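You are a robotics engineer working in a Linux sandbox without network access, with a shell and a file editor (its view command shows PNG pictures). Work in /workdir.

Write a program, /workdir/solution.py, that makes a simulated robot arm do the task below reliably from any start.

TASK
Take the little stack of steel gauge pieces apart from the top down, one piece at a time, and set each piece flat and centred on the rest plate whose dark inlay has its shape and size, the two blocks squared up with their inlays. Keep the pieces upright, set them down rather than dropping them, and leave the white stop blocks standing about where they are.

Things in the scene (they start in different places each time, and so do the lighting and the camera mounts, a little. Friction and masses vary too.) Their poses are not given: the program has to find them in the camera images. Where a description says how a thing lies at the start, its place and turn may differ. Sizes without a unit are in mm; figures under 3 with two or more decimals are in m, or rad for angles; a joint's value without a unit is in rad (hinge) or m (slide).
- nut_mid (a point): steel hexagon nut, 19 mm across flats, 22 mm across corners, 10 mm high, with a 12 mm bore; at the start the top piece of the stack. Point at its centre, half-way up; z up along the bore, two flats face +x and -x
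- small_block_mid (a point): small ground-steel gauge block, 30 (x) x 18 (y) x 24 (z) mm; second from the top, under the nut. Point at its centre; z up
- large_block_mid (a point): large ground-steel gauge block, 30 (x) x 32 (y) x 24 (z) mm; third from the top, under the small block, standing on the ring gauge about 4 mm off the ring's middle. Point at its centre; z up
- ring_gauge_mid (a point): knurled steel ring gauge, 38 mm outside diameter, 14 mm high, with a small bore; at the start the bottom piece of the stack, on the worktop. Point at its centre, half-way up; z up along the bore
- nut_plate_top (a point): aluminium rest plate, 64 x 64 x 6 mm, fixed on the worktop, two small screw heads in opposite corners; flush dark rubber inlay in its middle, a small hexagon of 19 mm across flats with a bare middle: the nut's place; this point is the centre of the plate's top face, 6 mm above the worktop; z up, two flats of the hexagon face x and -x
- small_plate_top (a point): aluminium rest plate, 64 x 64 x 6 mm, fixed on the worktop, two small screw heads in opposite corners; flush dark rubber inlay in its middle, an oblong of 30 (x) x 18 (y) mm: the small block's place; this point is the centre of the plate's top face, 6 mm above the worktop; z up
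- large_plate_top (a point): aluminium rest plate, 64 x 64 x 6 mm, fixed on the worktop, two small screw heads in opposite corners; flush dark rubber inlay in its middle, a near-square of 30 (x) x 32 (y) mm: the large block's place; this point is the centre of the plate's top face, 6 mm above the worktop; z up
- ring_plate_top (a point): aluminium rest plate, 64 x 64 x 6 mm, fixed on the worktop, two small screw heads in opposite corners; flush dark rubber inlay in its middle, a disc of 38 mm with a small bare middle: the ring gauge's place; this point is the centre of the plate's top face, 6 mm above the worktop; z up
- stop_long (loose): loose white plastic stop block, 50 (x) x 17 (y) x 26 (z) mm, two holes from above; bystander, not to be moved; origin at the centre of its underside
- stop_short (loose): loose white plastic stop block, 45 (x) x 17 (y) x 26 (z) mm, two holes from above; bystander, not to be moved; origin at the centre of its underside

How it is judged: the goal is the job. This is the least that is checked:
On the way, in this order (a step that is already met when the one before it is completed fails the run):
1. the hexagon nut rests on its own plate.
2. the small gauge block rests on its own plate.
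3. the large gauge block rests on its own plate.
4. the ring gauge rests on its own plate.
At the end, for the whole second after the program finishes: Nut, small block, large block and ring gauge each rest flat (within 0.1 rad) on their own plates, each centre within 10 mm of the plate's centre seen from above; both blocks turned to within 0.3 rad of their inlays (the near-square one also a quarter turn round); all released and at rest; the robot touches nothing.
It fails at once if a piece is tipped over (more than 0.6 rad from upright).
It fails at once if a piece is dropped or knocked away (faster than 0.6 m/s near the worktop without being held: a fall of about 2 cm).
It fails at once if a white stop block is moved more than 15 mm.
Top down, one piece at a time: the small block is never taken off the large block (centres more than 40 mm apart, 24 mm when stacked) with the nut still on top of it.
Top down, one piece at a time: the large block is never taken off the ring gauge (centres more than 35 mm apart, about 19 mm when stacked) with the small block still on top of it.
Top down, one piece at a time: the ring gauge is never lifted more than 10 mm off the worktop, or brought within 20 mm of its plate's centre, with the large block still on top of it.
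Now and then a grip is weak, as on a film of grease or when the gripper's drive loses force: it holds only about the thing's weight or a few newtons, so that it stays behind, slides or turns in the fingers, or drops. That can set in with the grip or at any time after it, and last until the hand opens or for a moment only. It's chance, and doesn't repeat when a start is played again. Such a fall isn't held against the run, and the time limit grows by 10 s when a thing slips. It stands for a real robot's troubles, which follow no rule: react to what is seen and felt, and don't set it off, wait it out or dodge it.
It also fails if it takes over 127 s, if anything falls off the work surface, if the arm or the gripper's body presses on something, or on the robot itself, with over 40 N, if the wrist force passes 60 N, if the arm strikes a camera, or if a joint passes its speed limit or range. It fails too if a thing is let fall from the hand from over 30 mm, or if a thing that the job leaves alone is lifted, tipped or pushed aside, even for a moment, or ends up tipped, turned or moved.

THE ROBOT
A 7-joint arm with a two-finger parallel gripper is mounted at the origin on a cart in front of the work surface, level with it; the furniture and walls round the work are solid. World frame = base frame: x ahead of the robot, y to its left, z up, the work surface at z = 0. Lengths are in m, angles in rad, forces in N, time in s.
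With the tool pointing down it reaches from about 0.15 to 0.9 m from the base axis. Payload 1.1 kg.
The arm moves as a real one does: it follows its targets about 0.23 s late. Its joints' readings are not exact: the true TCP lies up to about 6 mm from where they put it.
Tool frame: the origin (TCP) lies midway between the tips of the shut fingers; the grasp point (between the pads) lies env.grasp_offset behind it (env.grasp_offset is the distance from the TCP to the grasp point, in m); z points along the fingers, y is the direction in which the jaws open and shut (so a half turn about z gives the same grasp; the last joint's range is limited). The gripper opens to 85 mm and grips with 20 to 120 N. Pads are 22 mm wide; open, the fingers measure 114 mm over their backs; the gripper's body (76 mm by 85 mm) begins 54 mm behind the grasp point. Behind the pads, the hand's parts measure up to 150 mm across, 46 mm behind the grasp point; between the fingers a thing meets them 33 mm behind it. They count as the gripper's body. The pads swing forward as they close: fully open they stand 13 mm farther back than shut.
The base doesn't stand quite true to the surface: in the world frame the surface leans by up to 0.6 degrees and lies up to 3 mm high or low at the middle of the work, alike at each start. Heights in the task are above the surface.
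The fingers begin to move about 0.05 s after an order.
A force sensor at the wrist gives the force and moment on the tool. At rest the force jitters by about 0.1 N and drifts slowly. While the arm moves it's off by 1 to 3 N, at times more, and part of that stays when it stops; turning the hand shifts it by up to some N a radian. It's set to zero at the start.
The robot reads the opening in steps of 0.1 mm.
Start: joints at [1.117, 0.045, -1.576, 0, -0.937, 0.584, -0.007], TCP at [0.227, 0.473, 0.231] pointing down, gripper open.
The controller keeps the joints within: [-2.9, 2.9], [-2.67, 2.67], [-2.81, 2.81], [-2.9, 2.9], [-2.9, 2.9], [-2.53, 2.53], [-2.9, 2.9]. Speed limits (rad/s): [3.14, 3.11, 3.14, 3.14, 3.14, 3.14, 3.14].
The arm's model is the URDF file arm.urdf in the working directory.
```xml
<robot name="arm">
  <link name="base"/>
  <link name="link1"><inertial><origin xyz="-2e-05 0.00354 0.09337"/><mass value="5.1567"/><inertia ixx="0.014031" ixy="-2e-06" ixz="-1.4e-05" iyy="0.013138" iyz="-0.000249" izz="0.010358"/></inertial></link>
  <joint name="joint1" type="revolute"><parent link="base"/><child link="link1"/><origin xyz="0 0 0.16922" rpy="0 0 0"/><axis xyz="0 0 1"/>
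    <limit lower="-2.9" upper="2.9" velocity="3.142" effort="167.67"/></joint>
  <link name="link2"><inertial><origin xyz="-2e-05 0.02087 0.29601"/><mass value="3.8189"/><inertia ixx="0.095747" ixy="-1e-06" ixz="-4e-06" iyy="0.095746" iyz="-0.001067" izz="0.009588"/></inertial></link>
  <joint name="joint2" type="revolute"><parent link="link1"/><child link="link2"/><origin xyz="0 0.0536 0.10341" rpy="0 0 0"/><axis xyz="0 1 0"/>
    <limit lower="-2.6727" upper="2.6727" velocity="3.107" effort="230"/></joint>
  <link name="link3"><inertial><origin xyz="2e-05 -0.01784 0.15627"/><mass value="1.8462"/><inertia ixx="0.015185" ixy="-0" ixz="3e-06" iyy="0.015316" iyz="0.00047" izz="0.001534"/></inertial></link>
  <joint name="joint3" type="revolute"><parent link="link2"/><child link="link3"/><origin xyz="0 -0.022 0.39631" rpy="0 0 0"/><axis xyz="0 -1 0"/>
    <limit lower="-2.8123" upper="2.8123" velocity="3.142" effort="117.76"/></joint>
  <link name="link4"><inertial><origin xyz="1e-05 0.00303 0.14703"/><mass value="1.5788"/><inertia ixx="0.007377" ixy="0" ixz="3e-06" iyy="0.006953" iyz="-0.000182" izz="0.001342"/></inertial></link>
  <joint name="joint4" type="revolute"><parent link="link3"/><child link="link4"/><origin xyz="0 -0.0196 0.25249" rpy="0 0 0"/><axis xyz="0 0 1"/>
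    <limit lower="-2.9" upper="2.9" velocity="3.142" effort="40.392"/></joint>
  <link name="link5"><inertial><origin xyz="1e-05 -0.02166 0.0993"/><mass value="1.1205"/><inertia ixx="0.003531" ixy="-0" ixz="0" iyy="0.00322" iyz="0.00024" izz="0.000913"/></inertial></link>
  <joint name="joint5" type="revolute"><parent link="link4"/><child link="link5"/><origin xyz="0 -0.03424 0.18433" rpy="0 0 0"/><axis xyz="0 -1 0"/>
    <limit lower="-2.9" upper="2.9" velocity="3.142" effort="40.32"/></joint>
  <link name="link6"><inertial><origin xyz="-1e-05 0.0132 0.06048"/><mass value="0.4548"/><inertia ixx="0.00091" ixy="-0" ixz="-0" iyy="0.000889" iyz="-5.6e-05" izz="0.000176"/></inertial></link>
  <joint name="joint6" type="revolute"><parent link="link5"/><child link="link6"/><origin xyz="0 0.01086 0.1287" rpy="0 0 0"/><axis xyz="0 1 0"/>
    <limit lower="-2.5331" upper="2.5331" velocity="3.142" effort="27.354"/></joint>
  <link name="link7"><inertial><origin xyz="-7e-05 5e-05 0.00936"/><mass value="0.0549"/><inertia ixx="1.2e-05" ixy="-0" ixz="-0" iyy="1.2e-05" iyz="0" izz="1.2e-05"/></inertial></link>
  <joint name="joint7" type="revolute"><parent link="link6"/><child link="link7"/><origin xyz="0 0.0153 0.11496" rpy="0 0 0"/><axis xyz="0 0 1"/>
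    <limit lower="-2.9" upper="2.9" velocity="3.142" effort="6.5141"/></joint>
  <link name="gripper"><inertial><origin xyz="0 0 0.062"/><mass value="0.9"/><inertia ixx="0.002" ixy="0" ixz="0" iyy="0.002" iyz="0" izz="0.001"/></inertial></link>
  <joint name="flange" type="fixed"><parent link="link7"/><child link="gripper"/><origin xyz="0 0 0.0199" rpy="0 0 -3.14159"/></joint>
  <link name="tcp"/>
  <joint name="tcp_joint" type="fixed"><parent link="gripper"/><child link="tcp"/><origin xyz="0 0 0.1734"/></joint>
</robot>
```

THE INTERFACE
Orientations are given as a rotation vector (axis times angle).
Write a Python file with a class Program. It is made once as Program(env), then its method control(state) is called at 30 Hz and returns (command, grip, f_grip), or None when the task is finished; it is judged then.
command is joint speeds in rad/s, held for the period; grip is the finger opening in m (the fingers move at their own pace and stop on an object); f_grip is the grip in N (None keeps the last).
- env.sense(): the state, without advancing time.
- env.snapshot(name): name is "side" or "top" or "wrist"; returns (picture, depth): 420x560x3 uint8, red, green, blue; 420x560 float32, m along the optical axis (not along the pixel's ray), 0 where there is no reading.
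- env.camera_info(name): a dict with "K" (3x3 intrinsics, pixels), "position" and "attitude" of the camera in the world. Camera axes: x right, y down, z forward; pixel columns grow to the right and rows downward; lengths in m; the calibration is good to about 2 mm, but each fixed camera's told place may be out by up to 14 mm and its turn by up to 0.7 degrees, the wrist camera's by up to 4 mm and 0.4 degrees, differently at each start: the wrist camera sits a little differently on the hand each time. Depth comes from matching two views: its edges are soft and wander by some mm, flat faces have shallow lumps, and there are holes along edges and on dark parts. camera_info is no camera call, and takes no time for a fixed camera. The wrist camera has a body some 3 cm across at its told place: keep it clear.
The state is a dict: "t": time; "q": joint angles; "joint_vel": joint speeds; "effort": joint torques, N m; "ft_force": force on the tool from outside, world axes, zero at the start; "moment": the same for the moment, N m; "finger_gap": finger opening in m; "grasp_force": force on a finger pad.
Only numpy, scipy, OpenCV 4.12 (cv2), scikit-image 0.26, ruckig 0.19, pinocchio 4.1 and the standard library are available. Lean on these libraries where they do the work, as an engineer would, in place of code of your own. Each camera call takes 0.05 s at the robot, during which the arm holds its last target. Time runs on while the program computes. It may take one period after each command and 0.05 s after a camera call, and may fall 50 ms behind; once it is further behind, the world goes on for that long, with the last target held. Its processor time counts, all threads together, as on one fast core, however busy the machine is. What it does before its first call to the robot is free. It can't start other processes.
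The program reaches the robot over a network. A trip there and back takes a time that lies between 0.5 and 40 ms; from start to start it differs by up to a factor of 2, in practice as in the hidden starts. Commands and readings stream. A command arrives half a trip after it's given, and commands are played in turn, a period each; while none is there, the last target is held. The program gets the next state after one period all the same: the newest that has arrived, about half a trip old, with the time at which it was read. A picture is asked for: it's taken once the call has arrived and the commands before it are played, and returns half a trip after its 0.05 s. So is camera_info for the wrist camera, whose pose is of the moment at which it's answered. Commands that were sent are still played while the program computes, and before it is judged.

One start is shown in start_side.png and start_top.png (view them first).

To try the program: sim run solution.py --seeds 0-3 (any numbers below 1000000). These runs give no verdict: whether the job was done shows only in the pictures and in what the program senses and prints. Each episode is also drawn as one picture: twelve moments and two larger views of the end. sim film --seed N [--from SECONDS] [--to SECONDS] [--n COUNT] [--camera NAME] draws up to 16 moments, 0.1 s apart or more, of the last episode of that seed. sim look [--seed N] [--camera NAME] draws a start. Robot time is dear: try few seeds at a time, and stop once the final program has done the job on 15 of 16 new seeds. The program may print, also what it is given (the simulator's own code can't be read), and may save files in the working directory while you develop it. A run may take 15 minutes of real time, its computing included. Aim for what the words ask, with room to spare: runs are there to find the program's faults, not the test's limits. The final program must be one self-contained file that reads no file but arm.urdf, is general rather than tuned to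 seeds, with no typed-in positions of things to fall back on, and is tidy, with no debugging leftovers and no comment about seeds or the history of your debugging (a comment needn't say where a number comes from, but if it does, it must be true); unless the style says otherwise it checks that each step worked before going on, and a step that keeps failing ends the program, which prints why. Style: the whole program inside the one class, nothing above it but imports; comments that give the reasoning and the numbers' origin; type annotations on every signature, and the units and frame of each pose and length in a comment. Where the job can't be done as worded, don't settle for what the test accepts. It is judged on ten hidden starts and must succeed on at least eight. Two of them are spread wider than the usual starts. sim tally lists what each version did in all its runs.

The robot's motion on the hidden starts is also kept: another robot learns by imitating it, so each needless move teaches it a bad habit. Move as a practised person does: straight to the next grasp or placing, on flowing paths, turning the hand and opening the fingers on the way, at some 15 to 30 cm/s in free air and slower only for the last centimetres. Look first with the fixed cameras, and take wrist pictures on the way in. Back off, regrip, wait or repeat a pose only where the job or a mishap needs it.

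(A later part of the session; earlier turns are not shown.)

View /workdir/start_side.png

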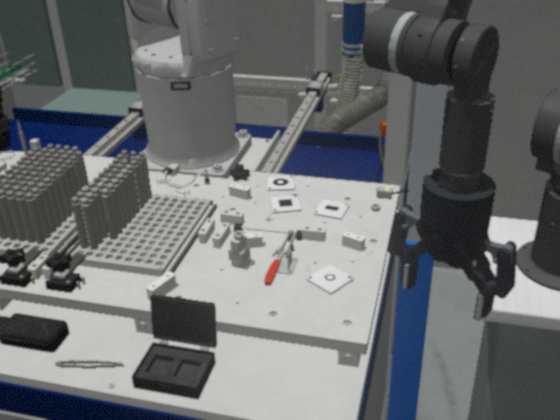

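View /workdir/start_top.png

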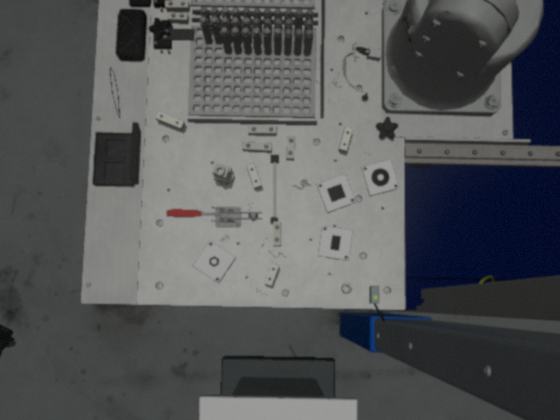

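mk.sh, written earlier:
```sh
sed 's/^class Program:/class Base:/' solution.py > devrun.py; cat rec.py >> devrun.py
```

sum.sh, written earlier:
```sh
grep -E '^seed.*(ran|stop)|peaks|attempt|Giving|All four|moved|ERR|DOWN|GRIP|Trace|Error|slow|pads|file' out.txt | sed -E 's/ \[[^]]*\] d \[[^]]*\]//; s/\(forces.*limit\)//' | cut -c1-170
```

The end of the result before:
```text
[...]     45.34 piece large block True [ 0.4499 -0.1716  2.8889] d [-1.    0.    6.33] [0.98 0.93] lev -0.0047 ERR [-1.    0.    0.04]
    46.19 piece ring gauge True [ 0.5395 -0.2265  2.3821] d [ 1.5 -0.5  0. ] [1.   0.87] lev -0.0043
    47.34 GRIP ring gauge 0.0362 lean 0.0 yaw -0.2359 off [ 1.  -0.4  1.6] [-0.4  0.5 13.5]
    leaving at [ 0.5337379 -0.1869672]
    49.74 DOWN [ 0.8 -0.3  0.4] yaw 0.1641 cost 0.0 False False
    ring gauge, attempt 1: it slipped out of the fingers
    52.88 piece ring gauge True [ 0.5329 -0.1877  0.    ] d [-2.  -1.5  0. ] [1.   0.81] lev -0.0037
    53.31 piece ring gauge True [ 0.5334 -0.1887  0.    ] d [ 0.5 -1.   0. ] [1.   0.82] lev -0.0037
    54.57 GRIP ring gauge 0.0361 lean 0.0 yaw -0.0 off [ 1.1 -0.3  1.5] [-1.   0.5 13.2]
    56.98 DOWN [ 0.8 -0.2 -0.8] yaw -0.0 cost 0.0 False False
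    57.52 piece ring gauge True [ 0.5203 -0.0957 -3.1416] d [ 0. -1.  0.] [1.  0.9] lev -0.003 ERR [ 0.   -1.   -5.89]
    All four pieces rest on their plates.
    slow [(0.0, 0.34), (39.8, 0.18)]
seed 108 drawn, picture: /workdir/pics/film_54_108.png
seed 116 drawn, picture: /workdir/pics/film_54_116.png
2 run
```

```bash
cd /workdir && wc -l solution.py && sed -n 1,420p solution.py
```

```bash
cd /workdir && sed -n 421,830p solution.py
```

```bash
cd /workdir && sed -n 831,1300p solution.py
```

```bash
cd /workdir && cat drop.py; cat mk.sh sum.sh ed.py; cat out.txt | head -120; ls pics | tail -20
```

```text
1489 solution.py
from __future__ import annotations

import itertools
from collections import deque
from collections.abc import Callable, Generator
from dataclasses import dataclass, field, replace
from typing import Any

import cv2
import numpy as np
import pinocchio as pin
import ruckig
from numpy.lib.stride_tricks import sliding_window_view
from scipy import ndimage
from scipy.spatial import cKDTree
from scipy.spatial.distance import pdist
from scipy.spatial.transform import Rotation
from skimage.morphology import convex_hull_image


class Program:
    """Takes the gauge stack apart and sets each piece on its rest plate.

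    The fixed cameras give the rough layout. Wrist pictures taken on the way
    in give exact places; they share the arm's joint errors, so those cancel.
    Each grasp is chosen together with its placing, for clearance at both
    ends. A placing is felt with the force sensor and checked in a picture; a
    piece that slips is searched for and fetched again.

    Units are m, rad, s and N. Positions are in the world frame unless a
    comment says otherwise; a "height" is measured from the worktop.
      spot: [x, y, yaw] of a piece or an inlay.
      pose: [x, y, z, yaw, lean, bend] of the TCP. yaw is the heading of the
            tool's x axis (the camera's side), lean tips the fingers towards
            that heading, bend is joint 6 and settles the arm's redundancy.
    The job is a generator: each `yield` lets one control period pass.
    """

    PERIOD = 1 / 30

    # Limits of one leg of a path: (m/s, m/s^2, m/s^3).
    TRAVEL = (0.28, 0.8, 5.0)
    NEAR = (0.16, 0.6, 4.0)
    GENTLE = (0.03, 0.4, 4.0)
    CREEP = (0.013, 0.4, 8.0)  # the arm yields 1 mm per 5.5 N and lags 0.23 s
    RECOIL = (0.25, 6.0, 200.0)
    TURN_RADIUS = 0.16  # m of path that one rad counts as: 1.75 rad/s in travel
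    MAX_JOINT_SPEED = 2.3  # rad/s, three quarters of the limit
    BEND = 0.1  # keeps joint 5's wide housing over the hand, past the posts

    GRIP_FORCE = 25.0  # N; the heaviest piece weighs under 2 N
    PICK_PLAY = 0.018  # opening beyond a piece's width when reaching for it
    RELEASE_PLAY = 0.010  # and when letting go of it
    PAD_GIVE = 0.0008  # the gap reads this much under a gripped block's width
    TOUCH_FORCE = 4.0  # N, above the sensor's 1 to 3 N error in motion
    BUMP_FORCE = 15.0  # N, a contact that was not meant to happen
    ATTEMPTS = 5  # per piece

    PLATE_FACES = np.array([(0, 0.064), (np.pi / 2, 0.064)])  # as Piece.faces
    PLATE_HEIGHT = 0.006
    SCREW_OFFSET = 0.026  # along both of a plate's axes, read off pictures
    HANDLE_DEPTH = 0.012  # the clamp's red handle is about 10 mm thick

    # The grey strip on each pad's side, in the tool frame with the hand wide
    # open, measured in wrist pictures and against a touch on the worktop.
    STRIP_X = 0.011
    STRIP_INNER_Y = 0.0443
    STRIP_WIDTH = 0.005
    STRIP_TIP_Z = -0.0171

    # The obstacle map spans the arm's reach in front of the cart.
    MAP_CORNER = np.array([0.24, -0.45])
    MAP_SHAPE = (220, 300)
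    MAP_CELL = 0.003
    BLUR_LOSS = 0.008  # by which the top camera's depth understates narrow things
    BLOCKED = 100.0  # cost of a pose at which the hand would hit something
    ROOM = 0.008  # clearance that is comfortable given the map's errors

    # Spheres round the forearm and wrist, sized from pictures of the arm:
    # (joint, x, y, z in that joint's frame, radius).
    ARM_SPHERES = (
        (4, 0, 0, -0.05, 0.045), (4, 0, 0, 0.0, 0.045), (4, 0, 0, 0.05, 0.045), (4, 0, 0, 0.12, 0.035),
        (5, 0, -0.005, 0, 0.05), (5, 0, 0.075, 0, 0.055), (5, 0, -0.025, 0.065, 0.045),
        (6, 0, -0.068, 0, 0.042), (6, 0, -0.025, 0, 0.042), (6, 0, 0.015, 0, 0.042),
        (7, 0, 0, 0, 0.04), (7, -0.073, 0, 0.045, 0.025),
    )

    class Failure(Exception):
        """The job cannot go on."""

    class Mishap(Exception):
        """This attempt at a piece went wrong; another may work."""

    @dataclass(eq=False)
    class Piece:
        """An upright prism, and what is known of it and of its plate."""

        name: str
        faces: np.ndarray  # rows (heading of a pair of faces, width across)
        period: float  # smallest turn that maps the outline onto itself
        tall: float
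        bore: float  # diameter
        squared: bool  # must line up with its inlay
        spot: np.ndarray | None = None
        base: float = 0.0  # height of its underside
        level: float = 0.0  # world z of the worktop under it
        seen: bool = False  # spot comes from the wrist camera
        placed: bool = False
        rough_plate: np.ndarray | None = None  # spot as the top camera has it
        plate: np.ndarray | None = None  # spot as the wrist camera has it
        plate_level: float = 0.0  # world z of the worktop under the plate
        plate_weight: float = 0.0  # trust in `plate`
        stencils: dict[str, np.ndarray] = field(default_factory=dict)

        @property
        def is_round(self) -> bool:
            return len(self.faces) > 3

        @property
        def squaring_step(self) -> float:
            """Turn between placings that count as square with the inlay."""
            return np.pi / 2 if np.ptp(self.faces[:, 1]) < 0.005 else np.pi

    @dataclass
    class View:
        """One picture with its depth turned into points."""

        grey: np.ndarray
        intrinsics: np.ndarray
        camera: np.ndarray  # 4x4, camera frame to world
        points: np.ndarray  # per pixel, world frame
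        height: np.ndarray  # per pixel; NaN in holes and on the hand
        red: np.ndarray  # mask of the pixels on the clamp's handle
        plane: np.ndarray  # worktop z = plane . [x, y, 1]
        hand: np.ndarray | None = None  # mask of the pixels on the hand and its load

    @dataclass
    class Hold:
        """How a piece sits in the hand."""

        width: float  # across the gripped faces
        length: float  # across the other way
        turn: float  # the hand's yaw minus the piece's
        lean: float  # the hand's lean with the piece upright
        ahead: float  # TCP ahead of the piece's axis, along the hand's heading
        above: float  # TCP above the piece's underside

    @dataclass
    class Station:
        """Where the hand grips or lets go, and how it gets in and out."""

        pose: np.ndarray
        # Poses at the foot of the vertical way in, with the piece and without.
        # They differ from `pose` where the hand has to slide under something.
        loaded_entry: np.ndarray
        empty_entry: np.ndarray
        cost: float

        @property
        def loaded_slides(self) -> bool:
            return not np.allclose(self.loaded_entry, self.pose)

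        @property
        def empty_slides(self) -> bool:
            return not np.allclose(self.empty_entry, self.pose)

    @dataclass
    class Leg:
        """A straight, jerk-limited change of pose. Legs overlap and add up."""

        change: np.ndarray
        length: float
        profile: ruckig.Trajectory
        clock: float = 0.0
        done: float = 0.0  # share of `change` already made

    def __init__(self, env: Any) -> None:
        self.env = env
        cv2.setNumThreads(1)  # all threads' time counts, so more would only add overhead
        self.model = pin.buildModelFromUrdf("arm.urdf")
        self.data = self.model.createData()
        self.tcp_frame = self.model.getFrameId("tcp")

        quarter = np.pi / 2
        hexagon = np.array([(k * np.pi / 3, 0.019) for k in range(3)])
        disc = np.array([(k * np.pi / 12, 0.038) for k in range(12)])
        small = np.array([(0, 0.030), (quarter, 0.018)])
        large = np.array([(0, 0.030), (quarter, 0.032)])
        self.pieces = [  # top down
            self.Piece("nut", hexagon, np.pi / 3, 0.010, 0.012, False),
            self.Piece("small block", small, np.pi, 0.024, 0.0, True),
            self.Piece("large block", large, np.pi, 0.024, 0.0, True),
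            self.Piece("ring gauge", disc, np.pi / 12, 0.014, 0.012, False),
        ]
        for index, piece in enumerate(self.pieces):
            piece.base = sum(lower.tall for lower in self.pieces[index + 1:])
            self.draw_stencils(piece)

        # Obstacle heights: `rough` lies as the top camera has it, `fine` is
        # from the wrist camera and NaN where that has not looked.
        self.rough = np.zeros(self.MAP_SHAPE, np.float32)
        self.fine = np.full(self.MAP_SHAPE, np.nan, np.float32)
        self.tall_points = cKDTree(np.zeros((1, 3)))  # as the top camera has them
        self.top_camera = np.zeros(3)
        self.handle_rays = np.zeros((0, 3))  # from the top camera, z = -1
        self.handle_height = 0.0
        self.stack_seen = np.zeros((2, 2))  # xy by the top and the wrist camera
        self.wrist_intrinsics = np.eye(3)
        self.mount = np.eye(4)  # wrist camera frame to tool frame

        self.state: dict[str, Any] = {}
        self.forces: deque[np.ndarray] = deque(maxlen=12)
        self.joints = np.zeros(7)  # the controller's target
        self.rest_joints = np.zeros(7)
        self.target = np.zeros(6)  # pose that `joints` stand for
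        self.legs: list[Program.Leg] = []
        self.pace = 1.0  # rate of the legs' clocks
        self.opening = 0.085
        self.held_width = 0.0  # finger gap on the piece being carried, else 0
        self.guarded = True  # an unexpected force ends the attempt
        self.pick: Program.Station | None = None  # of the latest grasp
        self.station: Program.Station | None = None  # being entered or left
        self.job = self.run()

    # ------------------------------------------------------------- the job

    def control(self, state: dict[str, Any]) -> tuple[np.ndarray, float, float] | None:
        """Runs the job for one period and returns the joint speeds for it."""
        self.state = state
        self.forces.append(np.asarray(state["ft_force"]))
        try:
            trouble = self.trouble()
            if trouble:
                self.job.throw(self.Mishap(trouble))
            else:
                next(self.job)
        except StopIteration:
            return None
        except (self.Failure, self.Mishap) as reason:
            print(f"Giving up: {reason}")
            return None
        return self.advance(), self.opening, self.GRIP_FORCE

    def trouble(self) -> str:
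        """Names what has just gone wrong, if anything has."""
        # A nut gripped on its corners may still snap 3 mm onto its flats.
        if self.held_width and self.state["finger_gap"] < self.held_width - 0.004:
            return "it slipped out of the fingers"
        if self.guarded and np.linalg.norm(self.force_change()) > self.BUMP_FORCE:
            return "the hand bumped into something"
        return ""

    def run(self) -> Generator[None, None, None]:
        """Surveys the worktop, then moves the pieces top down."""
        self.joints = np.array(self.state["q"], float)
        self.rest_joints = self.joints.copy()
        tool = self.tool_at(self.joints)
        self.target = np.r_[tool[:3, 3], np.arctan2(tool[1, 0], tool[0, 0]), 0, self.joints[5]]
        self.calibrate_mount()
        self.survey()
        for piece in self.pieces:
            yield from self.transfer(piece)
        yield from self.until(lambda: not self.legs and self.behind() < 0.003)
        print("All four pieces rest on their plates.")

    def transfer(self, piece: Piece) -> Generator[None, None, None]:
        """Brings one piece to its plate, starting afresh after a mishap."""
        for attempt in range(self.ATTEMPTS):
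            try:
                if attempt:
                    yield from self.recover(piece)
                if not piece.placed:
                    hold = yield from self.fetch(piece)
                    hold = yield from self.carry(piece, hold)
                    yield from self.place(piece, hold)
                return
            except self.Mishap as reason:
                print(f"{piece.name}, attempt {attempt + 1}: {reason}")
        raise self.Failure(f"the {piece.name} went wrong {self.ATTEMPTS} times")

    def fetch(self, piece: Piece) -> Generator[None, None, Hold]:
        """Travels to the piece, measuring it on the way in, and grips it."""
        pick, hold = self.choose_grasp(piece)
        self.opening = hold.width + self.PICK_PLAY
        yield from self.set_off(pick.empty_entry, hold, pick.pose[2] + piece.tall + 0.05)
        # The top camera's place for the stack may be 25 mm out, so the first
        # approach looks early; these high pictures also show plates and clamp.
        if not piece.seen:
            for distance in (0.28, 0.14):
                yield from self.until(lambda: self.level_distance() < distance)
                yield from self.look(piece)
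            pick, hold = self.choose_grasp(piece)
            self.steer(pick.empty_entry)
        if piece.seen:
            yield from self.sink(pick.pose[2] + piece.tall + 0.01)
        yield from self.until(lambda: self.level_distance() < 0.03)
        if not (yield from self.look(piece)):
            raise self.Mishap("it is not where it was expected")

        pick, hold = self.choose_grasp(piece)
        if pick.cost > self.BLOCKED:
            raise self.Failure(f"there is no room for the hand round the {piece.name}")
        self.pick = self.station = pick
        self.opening = hold.width + self.PICK_PLAY
        self.steer(pick.empty_entry)
        yield from self.until(lambda: self.level_left() < 0.006 and self.turn_left() < 0.25)
        self.go(pick.empty_entry, self.NEAR)
        if pick.empty_slides:
            yield from self.until(lambda: self.distance_left() < 0.004)
            self.go(pick.pose, self.NEAR)
        yield from self.until(lambda: self.behind() < 0.005, timeout=2.5)
        return (yield from self.grip(piece, hold))

    def grip(self, piece: Piece, hold: Hold) -> Generator[None, None, Hold]:
        """Shuts the fingers and checks that they met the expected faces."""
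        # The pads swing forward as they shut and press the piece down a little.
        self.guarded = False
        self.opening = hold.width + 0.005
        yield from self.until(lambda: self.state["finger_gap"] < hold.width + 0.012, timeout=1.0)
        # The last millimetres go at 60 mm/s, so as not to knock the stack.
        while self.opening > hold.width - 0.006:
            self.opening -= 0.002
            yield
        self.opening = 0.0
        gap = yield from self.settled_gap()
        # The large block's sides differ by 2 mm: the gap tells them apart
        # better than a picture does.
        width = gap + self.PAD_GIVE
        if piece.squared and abs(width - hold.length) < abs(width - hold.width) < 0.004:
            hold = replace(hold, width=hold.length, length=hold.width, turn=hold.turn + np.pi / 2)
        # A grip near the tips reads up to 2 mm less, a nut's corners 3 mm more.
        if abs(width - hold.width) > 0.0035:
            raise self.Mishap(f"the fingers stopped at {gap * 1000:.1f} mm")
        self.held_width = gap
        # Joint friction leaves the hand a millimetre or two off its target.
        off, yaw = self.tcp() - self.target[:3], self.target[3]
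        return replace(hold, ahead=hold.ahead + off[:2] @ [np.cos(yaw), np.sin(yaw)], above=hold.above + off[2])

    def carry(self, piece: Piece, hold: Hold) -> Generator[None, None, Hold]:
        """Carries the gripped piece to its plate, measuring both on the way in."""
        pick = self.pick
        place = self.choose_placing(piece, hold, pick.pose)
        if pick.loaded_slides:
            self.go(pick.loaded_entry + self.up(0.003), self.NEAR)
            yield from self.until(lambda: self.level_left() < 0.004)
        # The load hides the ground behind the TCP, and less of it from higher
        # up, so the way to a plate not seen yet is a little higher.
        unseen = piece.plate is None
        hover = place.pose[2] + (0.08 if unseen else 0.055)
        # Straight up until the fingertips are past the piece's top, so that
        # a piece that stays behind is not dragged off the stack.
        yield from self.set_off(place.loaded_entry, hold, hover, pick.pose[2] + piece.tall)
        yield from self.until(lambda: self.tcp()[2] > pick.pose[2] + 0.005)
        self.start_guarding()
        yield from self.sink(hover - 0.02)
        heading = np.array([np.cos(place.pose[3]), np.sin(place.pose[3]), 0])
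        yield from self.until(lambda: self.level_distance() < 0.05
                              and not (unseen and (self.goal()[:3] - self.tcp()) @ heading < -0.008))
        view = self.wrist_view()
        hold = self.check_hold(view, piece, hold)
        self.locate_plate(view, piece)
        self.update_map(view)
        if piece.plate is None:
            # Still hidden: from a step back and up it is in plain view.
            self.go(self.slid(self.goal(), -0.04) + self.up(0.04), self.TRAVEL)
            yield from self.until(lambda: self.behind() < 0.015)
            if not self.locate_plate(self.wrist_view(), piece):
                raise self.Mishap("its plate is not where it was expected")
        return hold

    def place(self, piece: Piece, hold: Hold) -> Generator[None, None, None]:
        """Sets the piece on its plate, lets go, and checks it on the way up."""
        place = self.choose_placing(piece, hold, self.goal())
        if place.cost > self.BLOCKED:
            raise self.Mishap("held like this it cannot reach its plate")
        yield from self.set_down(place)
        self.held_width = 0.0
        self.opening = hold.width + self.RELEASE_PLAY
        yield from self.until(lambda: self.state["finger_gap"] > hold.width + 0.003, timeout=1.0)
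        piece.spot = np.r_[piece.plate[:2], place.pose[3] - hold.turn]
        piece.base, piece.level = self.PLATE_HEIGHT, piece.plate_level
        if place.empty_slides:
            self.go(place.empty_entry + self.up(0.003), self.NEAR)
            yield from self.until(lambda: self.level_left() < 0.004)
        self.go(self.goal() + self.up(0.06), self.TRAVEL)
        yield from self.until(lambda: self.tcp()[2] > place.pose[2] + 0.006)
        self.start_guarding()
        view = self.wrist_view()
        # Under the handle it may be out of sight; then the touch has to do.
        piece.placed = self.is_hidden(view, piece) or (self.locate_piece(view, piece, 0.015) > 0 and self.is_home(piece))
        if not piece.placed:
            raise self.Mishap("it is not seen sitting properly on its plate")

    def set_down(self, place: Station) -> Generator[None, None, None]:
        """Lowers the piece until the wrist feels something take its weight."""
        self.station = place
        self.steer(place.loaded_entry)
        yield from self.until(lambda: self.level_left() < 0.012 and self.turn_left() < 0.15)
        stages = [place.pose + self.up(0.012)]
        if place.loaded_slides:
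            stages = [place.loaded_entry + self.up(0.004), place.pose + self.up(0.004)]
        for pose in stages:
            self.go(pose, self.NEAR)
            yield from self.until(lambda: self.distance_left() < 0.004 or self.touching())
        # Slow from 12 mm up, in case the piece has slid down unnoticed. Heights
        # are good to a millimetre or two; the creep goes well beyond that.
        self.guarded = False
        for rise, limits in ((0.001, self.GENTLE), (-0.008, self.CREEP)):
            if not self.touching():
                self.go(place.pose + self.up(rise), limits)
                yield from self.until(lambda: self.distance_left() < 0.0007 or self.touching())
        yield from self.until(lambda: self.touching(), timeout=0.5)
        if not self.touching():
            raise self.Mishap("nothing was felt under it")
        self.recoil()
        # A piece can hang low by no more than its depth in the fingers.
        if self.tcp()[2] > place.pose[2] + 0.02 or np.linalg.norm(self.tcp()[:2] - place.pose[:2]) > 0.01:
            raise self.Mishap("it met something on the way down")

    def is_home(self, piece: Piece) -> bool:
```

```text
        """Whether the piece is centred and square, to half of what is allowed."""
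        askew = self.wrap(piece.spot[2] - piece.plate[2], piece.squaring_step)
        return bool(np.linalg.norm(piece.spot[:2] - piece.plate[:2]) < 0.005
                    and abs(piece.base - self.PLATE_HEIGHT) < 0.003
                    and (not piece.squared or abs(askew) < 0.15))

    def recover(self, piece: Piece) -> Generator[None, None, None]:
        """Stops, frees the hand and finds the piece again."""
        where, was_held = self.tcp(), self.held_width
        self.held_width, self.guarded = 0.0, False
        if self.level_left() < 0.02 or np.linalg.norm(self.force_change()) > 2 * self.TOUCH_FORCE:
            self.recoil()
        else:
            yield from self.brake()
        # Fingers that stop short still hold the piece: never open them in the air.
        if was_held and (yield from self.settled_gap()) > 0.005:
            yield from self.put_back()
            where = self.tcp()
        self.opening = min(max(piece.faces[:, 1].max(), self.state["finger_gap"]) + self.RELEASE_PLAY, 0.085)
        yield from self.until(lambda: self.state["finger_gap"] > self.opening - 0.003, timeout=1.0)
        yield from self.climb_out(loaded=False)
        # A piece that falls keeps its speed, so it lands between where it was
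        # lost and where the hand has stopped, or a little beyond.
        stop = self.goal()
        self.opening = 0.085  # out of the picture
        for height, back in ((0.11, 0.0), (0.2, 0.07)):  # the second shows what the fingers hid
            above = np.r_[(stop[:2] + where[:2]) / 2, height, stop[3], 0, self.BEND]
            self.go(max(self.slid(above, -back), above, key=lambda pose: min(self.arm_room(pose), 0.02)), self.TRAVEL)
            yield from self.until(lambda: self.behind() < 0.005 and self.state["finger_gap"] > 0.075)
            view = self.wrist_view()
            if self.search(view, piece, where[:2]):
                piece.placed = piece.plate is not None and self.is_home(piece)
                return
        raise self.Failure(f"the {piece.name} is nowhere to be seen standing upright")

    def climb_out(self, loaded: bool) -> Generator[None, None, None]:
        """Rises clear of the worktop's things, first leaving any overhang."""
        pose, station = self.goal(), self.station
        if station is not None and np.linalg.norm(pose[:3] - station.pose[:3]) < 0.06:
            pose[:2] = (station.loaded_entry if loaded else station.empty_entry)[:2]
            if np.linalg.norm(pose[:2] - self.goal()[:2]) > 0.01:
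                self.go(pose + self.up(0.002), self.NEAR)
                yield from self.until(lambda: self.level_left() < 0.004)
        clear = 0.095  # over the stack, the tallest thing to be passed
        self.go(self.goal() + self.up(max(clear - self.goal()[2], 0)), self.TRAVEL)
        yield from self.until(lambda: self.target[2] > clear - 0.015)
        self.start_guarding()

    def put_back(self) -> Generator[None, None, None]:
        """Returns a piece that is still in the hand to where it was picked."""
        self.held_width = self.state["finger_gap"]
        yield from self.climb_out(loaded=True)
        yield from self.set_down(self.pick)
        self.held_width = 0.0

    def settled_gap(self) -> Generator[None, None, float]:
        """Waits until the shutting fingers have stopped, and gives their gap."""
        gap = np.inf
        while gap - self.state["finger_gap"] > 0.0003:
            gap = self.state["finger_gap"]
            yield
        return self.state["finger_gap"]

    # -------------------------------------------------------------- motion

    def set_off(self, pose: np.ndarray, hold: Hold, lowest: float,
                straight_to: float = 0.0) -> Generator[None, None, None]:
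        """Rises over what lies between here and `pose`, and heads for it.

        The hand ends over `pose` at world z = `lowest` or above, and does not
        move sideways before the TCP has risen to z = `straight_to`.
        """
        start = self.goal()
        points = self.obstacles((start[:2] + pose[:2]) / 2, 0.45)
        way = pose[:2] - start[:2]
        along = np.clip((points[:, :2] - start[:2]) @ way / max(way @ way, 1e-9), 0, 1)
        beside = np.linalg.norm(points[:, :2] - start[:2] - along[:, None] * way, axis=1)
        # Fingers and load reach 50 mm from the TCP, a leaning hand further.
        # Posts and the like are not for flying over; `arm_room` keeps off them.
        in_lane = (beside < 0.05 + 0.1 * max(abs(start[4]), abs(pose[4]))) & (points[:, 2] < 0.085)
        near_start = in_lane & (along * np.linalg.norm(way) < 0.06)
        cruise = max(points[in_lane, 2].max(initial=0) + hold.above + 0.02, lowest, straight_to + 0.005)
        if start[2] < cruise:
            self.go(np.r_[start[:2], cruise, start[3:]], self.TRAVEL)
        clear = max(points[near_start, 2].max(initial=0) + hold.above + 0.004, straight_to)
        yield from self.until(lambda: self.target[2] > clear)
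        self.go(np.r_[pose[:2], cruise, pose[3:]], self.TRAVEL)

    def sink(self, z: float) -> Generator[None, None, None]:
        """Rounds the end of the travel off, down to world `z`.

        The last 50 mm of travel are over before the descent has used up the
        20 mm by which the travel clears everything.
        """
        # Down among other things, a long turn has to be nearly over as well.
        yield from self.until(lambda: self.level_left() < 0.05 and (z > 0.07 or self.turn_left() < 0.3))
        self.go(self.goal() + self.up(z - self.goal()[2]), self.NEAR)

    def steer(self, pose: np.ndarray) -> None:
        """Bends the path under way so that it ends over `pose`, at the same height."""
        self.go(np.r_[pose[:2], self.goal()[2], pose[3:]], self.TRAVEL)

    def go(self, pose: np.ndarray, limits: tuple[float, float, float]) -> None:
        """Adds a leg from the present goal to `pose`; does not wait."""
        change = pose - self.goal()
        length = max(np.linalg.norm(change[:3]), self.TURN_RADIUS * np.abs(change[3:]).max())
        if length < 1e-5:
            return
        request, profile = ruckig.InputParameter(1), ruckig.Trajectory(1)
        request.target_position = [length]
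        request.max_velocity, request.max_acceleration, request.max_jerk = ([x] for x in limits)
        ruckig.Ruckig(1).calculate(request, profile)
        self.legs.append(self.Leg(change, length, profile))

    def advance(self) -> np.ndarray:
        """Plays the legs for one period, slowed if a joint would go too fast."""
        step = self.PERIOD * self.pace
        for _ in range(4):
            shares = [leg.profile.at_time(min(leg.clock + step, leg.profile.duration))[0][0] / leg.length
                      for leg in self.legs]
            target = self.target + sum(leg.change * (share - leg.done) for leg, share in zip(self.legs, shares))
            speeds = (self.solve_joints(target, self.joints, 2) - self.joints) / self.PERIOD
            excess = np.abs(speeds).max() / self.MAX_JOINT_SPEED
            if excess <= 1:
                break
            step *= 0.9 / excess
        speeds /= max(excess, 1)
        for leg, share in zip(self.legs, shares):
            leg.clock, leg.done = leg.clock + step, share
        self.legs = [leg for leg in self.legs if leg.clock < leg.profile.duration]
        self.target, self.joints = target, self.joints + speeds * self.PERIOD
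        return speeds

    def brake(self) -> Generator[None, None, None]:
        """Comes to a smooth stop on the present path."""
        for self.pace in np.linspace(0.85, 0.15, 6):
            yield
        self.legs, self.pace = [], 1.0

    def recoil(self) -> None:
        """Takes back the lead that the target has on the arm, after a contact."""
        self.legs, self.pace = [], 1.0
        self.go(np.r_[self.tcp(), self.target[3:]], self.RECOIL)

    def until(self, condition: Callable[[], bool], timeout: float = 8.0) -> Generator[None, None, None]:
        """Lets periods pass until the condition holds or the time is up."""
        deadline = self.state["t"] + timeout
        while not condition() and self.state["t"] < deadline:
            yield

    def goal(self) -> np.ndarray:
        """The pose at which the legs under way will end."""
        return self.target + sum(leg.change * (1 - leg.done) for leg in self.legs)

    def tcp(self) -> np.ndarray:
        """The TCP's position by the joint readings."""
        return self.tool_at(self.state["q"])[:3, 3]

    def behind(self) -> float:
        """Distance from the arm itself to the goal."""
        return float(np.linalg.norm(self.goal()[:3] - self.tcp()))

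    def level_distance(self) -> float:
        """The same, seen from above."""
        return float(np.linalg.norm(self.goal()[:2] - self.tcp()[:2]))

    def distance_left(self) -> float:
        """Distance from the target, which leads the arm, to the goal."""
        return float(np.linalg.norm((self.goal() - self.target)[:3]))

    def level_left(self) -> float:
        """Its horizontal part."""
        return float(np.linalg.norm((self.goal() - self.target)[:2]))

    def turn_left(self) -> float:
        """Yaw or lean that the target still has to make."""
        return float(np.abs((self.goal() - self.target)[3:5]).max())

    def start_guarding(self) -> None:
        """Watches for bumps again, forgetting the forces of the last contact."""
        self.forces.extend([self.forces[-1]] * self.forces.maxlen)
        self.guarded = True

    def force_change(self) -> np.ndarray:
        """Wrist force against 0.2 to 0.4 s ago, which takes out the drift."""
        return self.forces[-1] - np.median(list(self.forces)[:6], axis=0)

    def touching(self) -> bool:
        """Whether something pushes up; above the expected height it takes twice the force."""
        early = self.tcp()[2] > self.station.pose[2] + 0.004
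        return bool(self.force_change()[2] > self.TOUCH_FORCE * (1 + early))

    # ---------------------------------------------------------- kinematics

    def tool_at(self, joints: np.ndarray) -> np.ndarray:
        """4x4, tool frame to world."""
        pin.framesForwardKinematics(self.model, self.data, np.asarray(joints, float))
        return self.data.oMf[self.tcp_frame].homogeneous

    def solve_joints(self, pose: np.ndarray, joints: np.ndarray, steps: int) -> np.ndarray:
        """Damped Newton steps from `joints` towards `pose`."""
        attitude = self.attitude(pose)
        for _ in range(steps):
            tool = self.tool_at(joints)
            error = np.r_[pose[:3] - tool[:3, 3], pin.log3(attitude @ tool[:3, :3].T), pose[5] - joints[5]]
            jacobian = np.vstack([pin.computeFrameJacobian(
                self.model, self.data, joints, self.tcp_frame, pin.LOCAL_WORLD_ALIGNED), np.eye(7)[5]])
            step = np.linalg.solve(jacobian.T @ jacobian + 1e-5 * np.eye(7), jacobian.T @ error)
            joints = joints + step / max(1, 2 * np.abs(step).max())
        return joints

    @staticmethod
    def attitude(pose: np.ndarray) -> np.ndarray:
        """3x3, tool axes in the world."""
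        return pin.rpy.rpyToMatrix(np.pi, -pose[4], pose[3])

    @staticmethod
    def wrap(angle: Any, period: float) -> Any:
        """The equivalent angle within half a period of zero."""
        return (angle + period / 2) % period - period / 2

    @staticmethod
    def up(rise: float) -> np.ndarray:
        """A change of pose straight up."""
        return np.array([0, 0, rise, 0, 0, 0])

    @staticmethod
    def slid(pose: np.ndarray, run: float) -> np.ndarray:
        """The pose moved level along its own heading."""
        return pose + run * np.array([np.cos(pose[3]), np.sin(pose[3]), 0, 0, 0, 0])

    # ------------------------------------------------------------ planning

    def choose_grasp(self, piece: Piece) -> tuple[Station, Hold]:
        """The cheapest grasp, counting the best placing that can follow it.

        Costs are in rad of turning. The hand points straight down and grips
        deep unless something is in the way, such as the clamp's handle over a
        plate; then it grips higher or leans. Cheap options come first, so the
        search mostly ends after one or two.
        """
        start = self.goal()
        # (lean, fingertips above the piece's underside, share of its length by
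        # which the pads sit off its middle, cost). Leaning back brings the
        # camera down, which ends that way at 0.7 rad.
        styles = [(0.0, 0.003 if piece.squared else 0.001, 0.0, 0.0),
                  (0.45, 0.002, 0.0, 2.0), (-0.45, 0.002, 0.0, 2.0), (0.8, 0.002, 0.0, 3.0), (-0.7, 0.002, 0.0, 3.0),
                  (0.8, 0.002, -0.22, 3.6), (-0.7, 0.002, 0.22, 3.6), (1.0, 0.002, -0.22, 4.2)]
        if piece.squared:
            styles.append((0.0, 0.010, 0.0, 0.8))
        options = []
        for lean, tip_gap, off_middle, extra in styles:
            ahead, above = self.seat(piece, lean, tip_gap)
            for heading, width in piece.faces:
                length = piece.faces[:, 1].sum() - width if piece.squared else width / np.cos(piece.period / 2)
                hold = self.Hold(width, length, heading + np.pi / 2, lean, ahead + off_middle * length, above)
                # The small block is steadier between its long faces.
                narrow = 0.4 * (width > length + 0.005)
                for yaw in self.yaws(piece.spot, hold.turn, np.pi):
                    options.append((extra + narrow + self.turn_cost(piece.spot, yaw, start[3]), yaw, hold))
        around = self.obstacles(piece.spot[:2], 0.22, piece, piece.base)
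        known: dict[tuple, Program.Station] = {}
        best, best_cost = None, np.inf
        for cost, yaw, hold in sorted(options, key=lambda option: option[0]):
            if cost >= best_cost:
                break
            pose = self.pose_for(piece.spot, piece.level + piece.base, yaw, hold)
            cost += self.choose_placing(piece, hold, pose, best_cost - cost, known).cost
            if cost < best_cost:
                pick = self.rate(pose, piece, hold, self.PICK_PLAY, around, piece.level)
                cost += pick.cost
            if cost < best_cost:
                cost += self.swing_cost(start, pose)
            if cost < best_cost:
                best, best_cost = (pick, hold), cost
        return best

    def choose_placing(self, piece: Piece, hold: Hold, start: np.ndarray, limit: float = np.inf,
                       known: dict[tuple, Station] | None = None) -> Station:
        """The cheapest placing, coming from the pose `start`.

        Its cost is infinite if none is under `limit`. `known` caches ratings.
        """
        known = {} if known is None else known
        plate = self.plate_spot(piece)
        level = piece.plate_level if piece.plate is not None else piece.level
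        if piece.squared:
            yaws = self.yaws(plate, hold.turn, piece.squaring_step)
            # A quarter turn round is allowed, but side to side is neater.
            extras = 0.5 * (np.abs(self.wrap(yaws - hold.turn - plate[2], np.pi)) > 0.1)
        else:
            yaws = self.yaws(np.r_[plate[:2], start[3]], 0.0, np.pi / 12)
            extras = np.zeros(len(yaws))
        costs = extras + self.turn_cost(plate, yaws, start[3])
        around, best = None, self.Station(start, start, start, np.inf)
        for cost, yaw in sorted(zip(costs, yaws)):
            if cost >= limit:
                break
            key = (round(yaw, 3), hold.width, hold.lean, hold.ahead, hold.above)
            if key not in known:
                if around is None:
                    around = self.obstacles(plate[:2], 0.22, piece, self.PLATE_HEIGHT)
                pose = self.pose_for(plate, level + self.PLATE_HEIGHT, yaw, hold)
                known[key] = self.rate(pose, piece, hold, self.RELEASE_PLAY, around, level)
            cost += known[key].cost
            if cost < limit:
                cost += self.swing_cost(start, known[key].pose)
            if cost < limit:
                best, limit = replace(known[key], cost=cost), cost
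        return best

    @staticmethod
    def seat(piece: Piece, lean: float, tip_gap: float) -> tuple[float, float]:
        """Hold.ahead and Hold.above that centre the pads on the piece.

        The pads' lowest corner stays `tip_gap` above the piece's underside.
        """
        across, behind = np.meshgrid(np.linspace(-0.011, 0.011, 23), np.linspace(0, 0.0375, 38))
        forward = across * np.cos(lean) - behind * np.sin(lean)
        upward = across * np.sin(lean) + behind * np.cos(lean)
        above = tip_gap - upward.min()
        return float(-forward[upward + above < piece.tall].mean()), float(above)

    def pose_for(self, spot: np.ndarray, underside: float, yaw: float, hold: Hold) -> np.ndarray:
        """The pose that holds a piece at `spot`, its underside at that world z."""
        # Joint 6 takes up the part of the lean that lies in the arm's plane.
        bend = self.BEND - hold.lean * np.cos(yaw - np.arctan2(spot[1], spot[0]))
        return self.slid(np.r_[spot[:2], underside + hold.above, yaw, hold.lean, bend], hold.ahead)

    def yaws(self, spot: np.ndarray, turn: float, step: float) -> np.ndarray:
        """Yaws `turn` from the spot's, in steps, that leave joint 7 some range."""
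        outward = np.arctan2(spot[1], spot[0])
        offsets = self.wrap(spot[2] + turn - outward, step) + step * np.arange(-12, 13)
        return outward + offsets[np.abs(offsets) < 2.5]

    @staticmethod
    def turn_cost(spot: np.ndarray, yaw: Any, from_yaw: float) -> Any:
        """Turning costs, and so does winding joint 7 away from its middle."""
        return 0.5 * np.abs(yaw - from_yaw) + 0.08 * (yaw - np.arctan2(spot[1], spot[0])) ** 2

    def swing_cost(self, start: np.ndarray, end: np.ndarray) -> float:
        """Prices the way between two poses: a leaning wrist swings wide as it turns."""
        if max(abs(start[4]), abs(end[4])) < 0.1:
            return 0.0
        return self.lack(min(self.arm_room(start + share * (end - start) + self.up(0.06)) for share in (0.2, 0.5, 0.8, 1)))

    def lack(self, room: float) -> float:
        """Cost of a clearance: none if comfortable, steep below 2 mm."""
        return 150 * max(self.ROOM - room, 0) + 2000 * max(0.002 - room, 0) + self.BLOCKED * (room < -0.002)

    def rate(self, pose: np.ndarray, piece: Piece, hold: Hold, play: float,
             points: np.ndarray, level: float) -> Station:
        """Finds the way in and out at `pose` and prices its lack of room.

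        `points` are obstacles as (x, y, height) over a worktop at z = `level`.
        """
        # Into the hand's level frame: from the TCP, ahead, sideways and up.
        turn = Rotation.from_euler("z", pose[3]).as_matrix()
        local = ((points + [0, 0, level] - pose[:3]) @ turn).astype(np.float32)
        local[:, 1] = np.abs(local[:, 1])
        local = local[local[:, 1] < 0.075]

        def cheapest_way(loaded: bool, floor: float) -> tuple[float, float]:
            ways = []
            for slide in (0.0, -0.03, 0.03, -0.06, 0.06):
                extra = 0.3 * (slide != 0) + 5 * abs(slide)
                if ways and min(ways)[0] <= floor + extra:
                    break
                path = [(x, 0.003) for x in np.arange(0, slide, 0.01 * np.sign(slide) or 1)]
                path += [(slide, z) for z in np.arange(0.003, 0.06, 0.012)]
                room = self.hand_room(local, path, piece, hold, loaded, 0.002 if loaded else play)
                ways.append((max(self.lack(room), floor) + extra, slide))
            return min(ways)

        standing = self.lack(self.hand_room(local, [(0, 0)], piece, hold, True, play))
        if standing > self.BLOCKED:
            return self.Station(pose, pose, pose, standing)
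        (loaded_cost, loaded_slide), (empty_cost, empty_slide) = (
            cheapest_way(loaded, standing) for loaded in (True, False))
        cost = max(loaded_cost, empty_cost) + self.lack(self.arm_room(pose))
        return self.Station(pose, self.slid(pose, loaded_slide), self.slid(pose, empty_slide), cost)

    @staticmethod
    def hand_room(local: np.ndarray, path: list[tuple[float, float]], piece: Piece,
                  hold: Hold, loaded: bool, play: float) -> float:
        """Least distance from obstacles to the hand along (ahead, up) offsets.

        `local` is (ahead, |sideways|, up) from the TCP. The fingers are taken
        to sweep from the piece's width to `play` more.
        """
        if not len(local):
            return np.inf
        offsets = np.array(path, np.float32)
        ahead, upward = local[:, 0] - offsets[:, :1], local[:, 2] - offsets[:, 1:]
        side = local[:, 1]
        cos, sin = float(np.cos(hold.lean)), float(np.sin(hold.lean))
        across, behind = ahead * cos + upward * sin, upward * cos - ahead * sin
        inner, outer = hold.width / 2, (hold.width + play) / 2
        # Middle and half thickness along the tool's x, sideways span and span
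        # behind the TCP: tip, finger and two links as the wrist camera's depth
        # has them, then the body and the camera.
        boxes = ((0, 0.011, inner, outer + 0.008, 0.0, 0.012),
                 (0, 0.0135, inner, outer + 0.015, 0.010, 0.048),
                 (0, 0.015, inner - 0.002, outer + 0.036, 0.047, 0.060),
                 (0, 0.020, inner - 0.008, outer + 0.048, 0.058, 0.075),
                 (0, 0.038, -1.0, 0.065, 0.072, 1.0),
                 (0.073, 0.025, -1.0, 0.035, 0.12, 0.17))
        gaps = [np.maximum(np.maximum(np.abs(across - middle) - half, np.maximum(low - side, side - high)),
                           np.maximum(front - behind, behind - back)).min()
                for middle, half, low, high, front, back in boxes]
```

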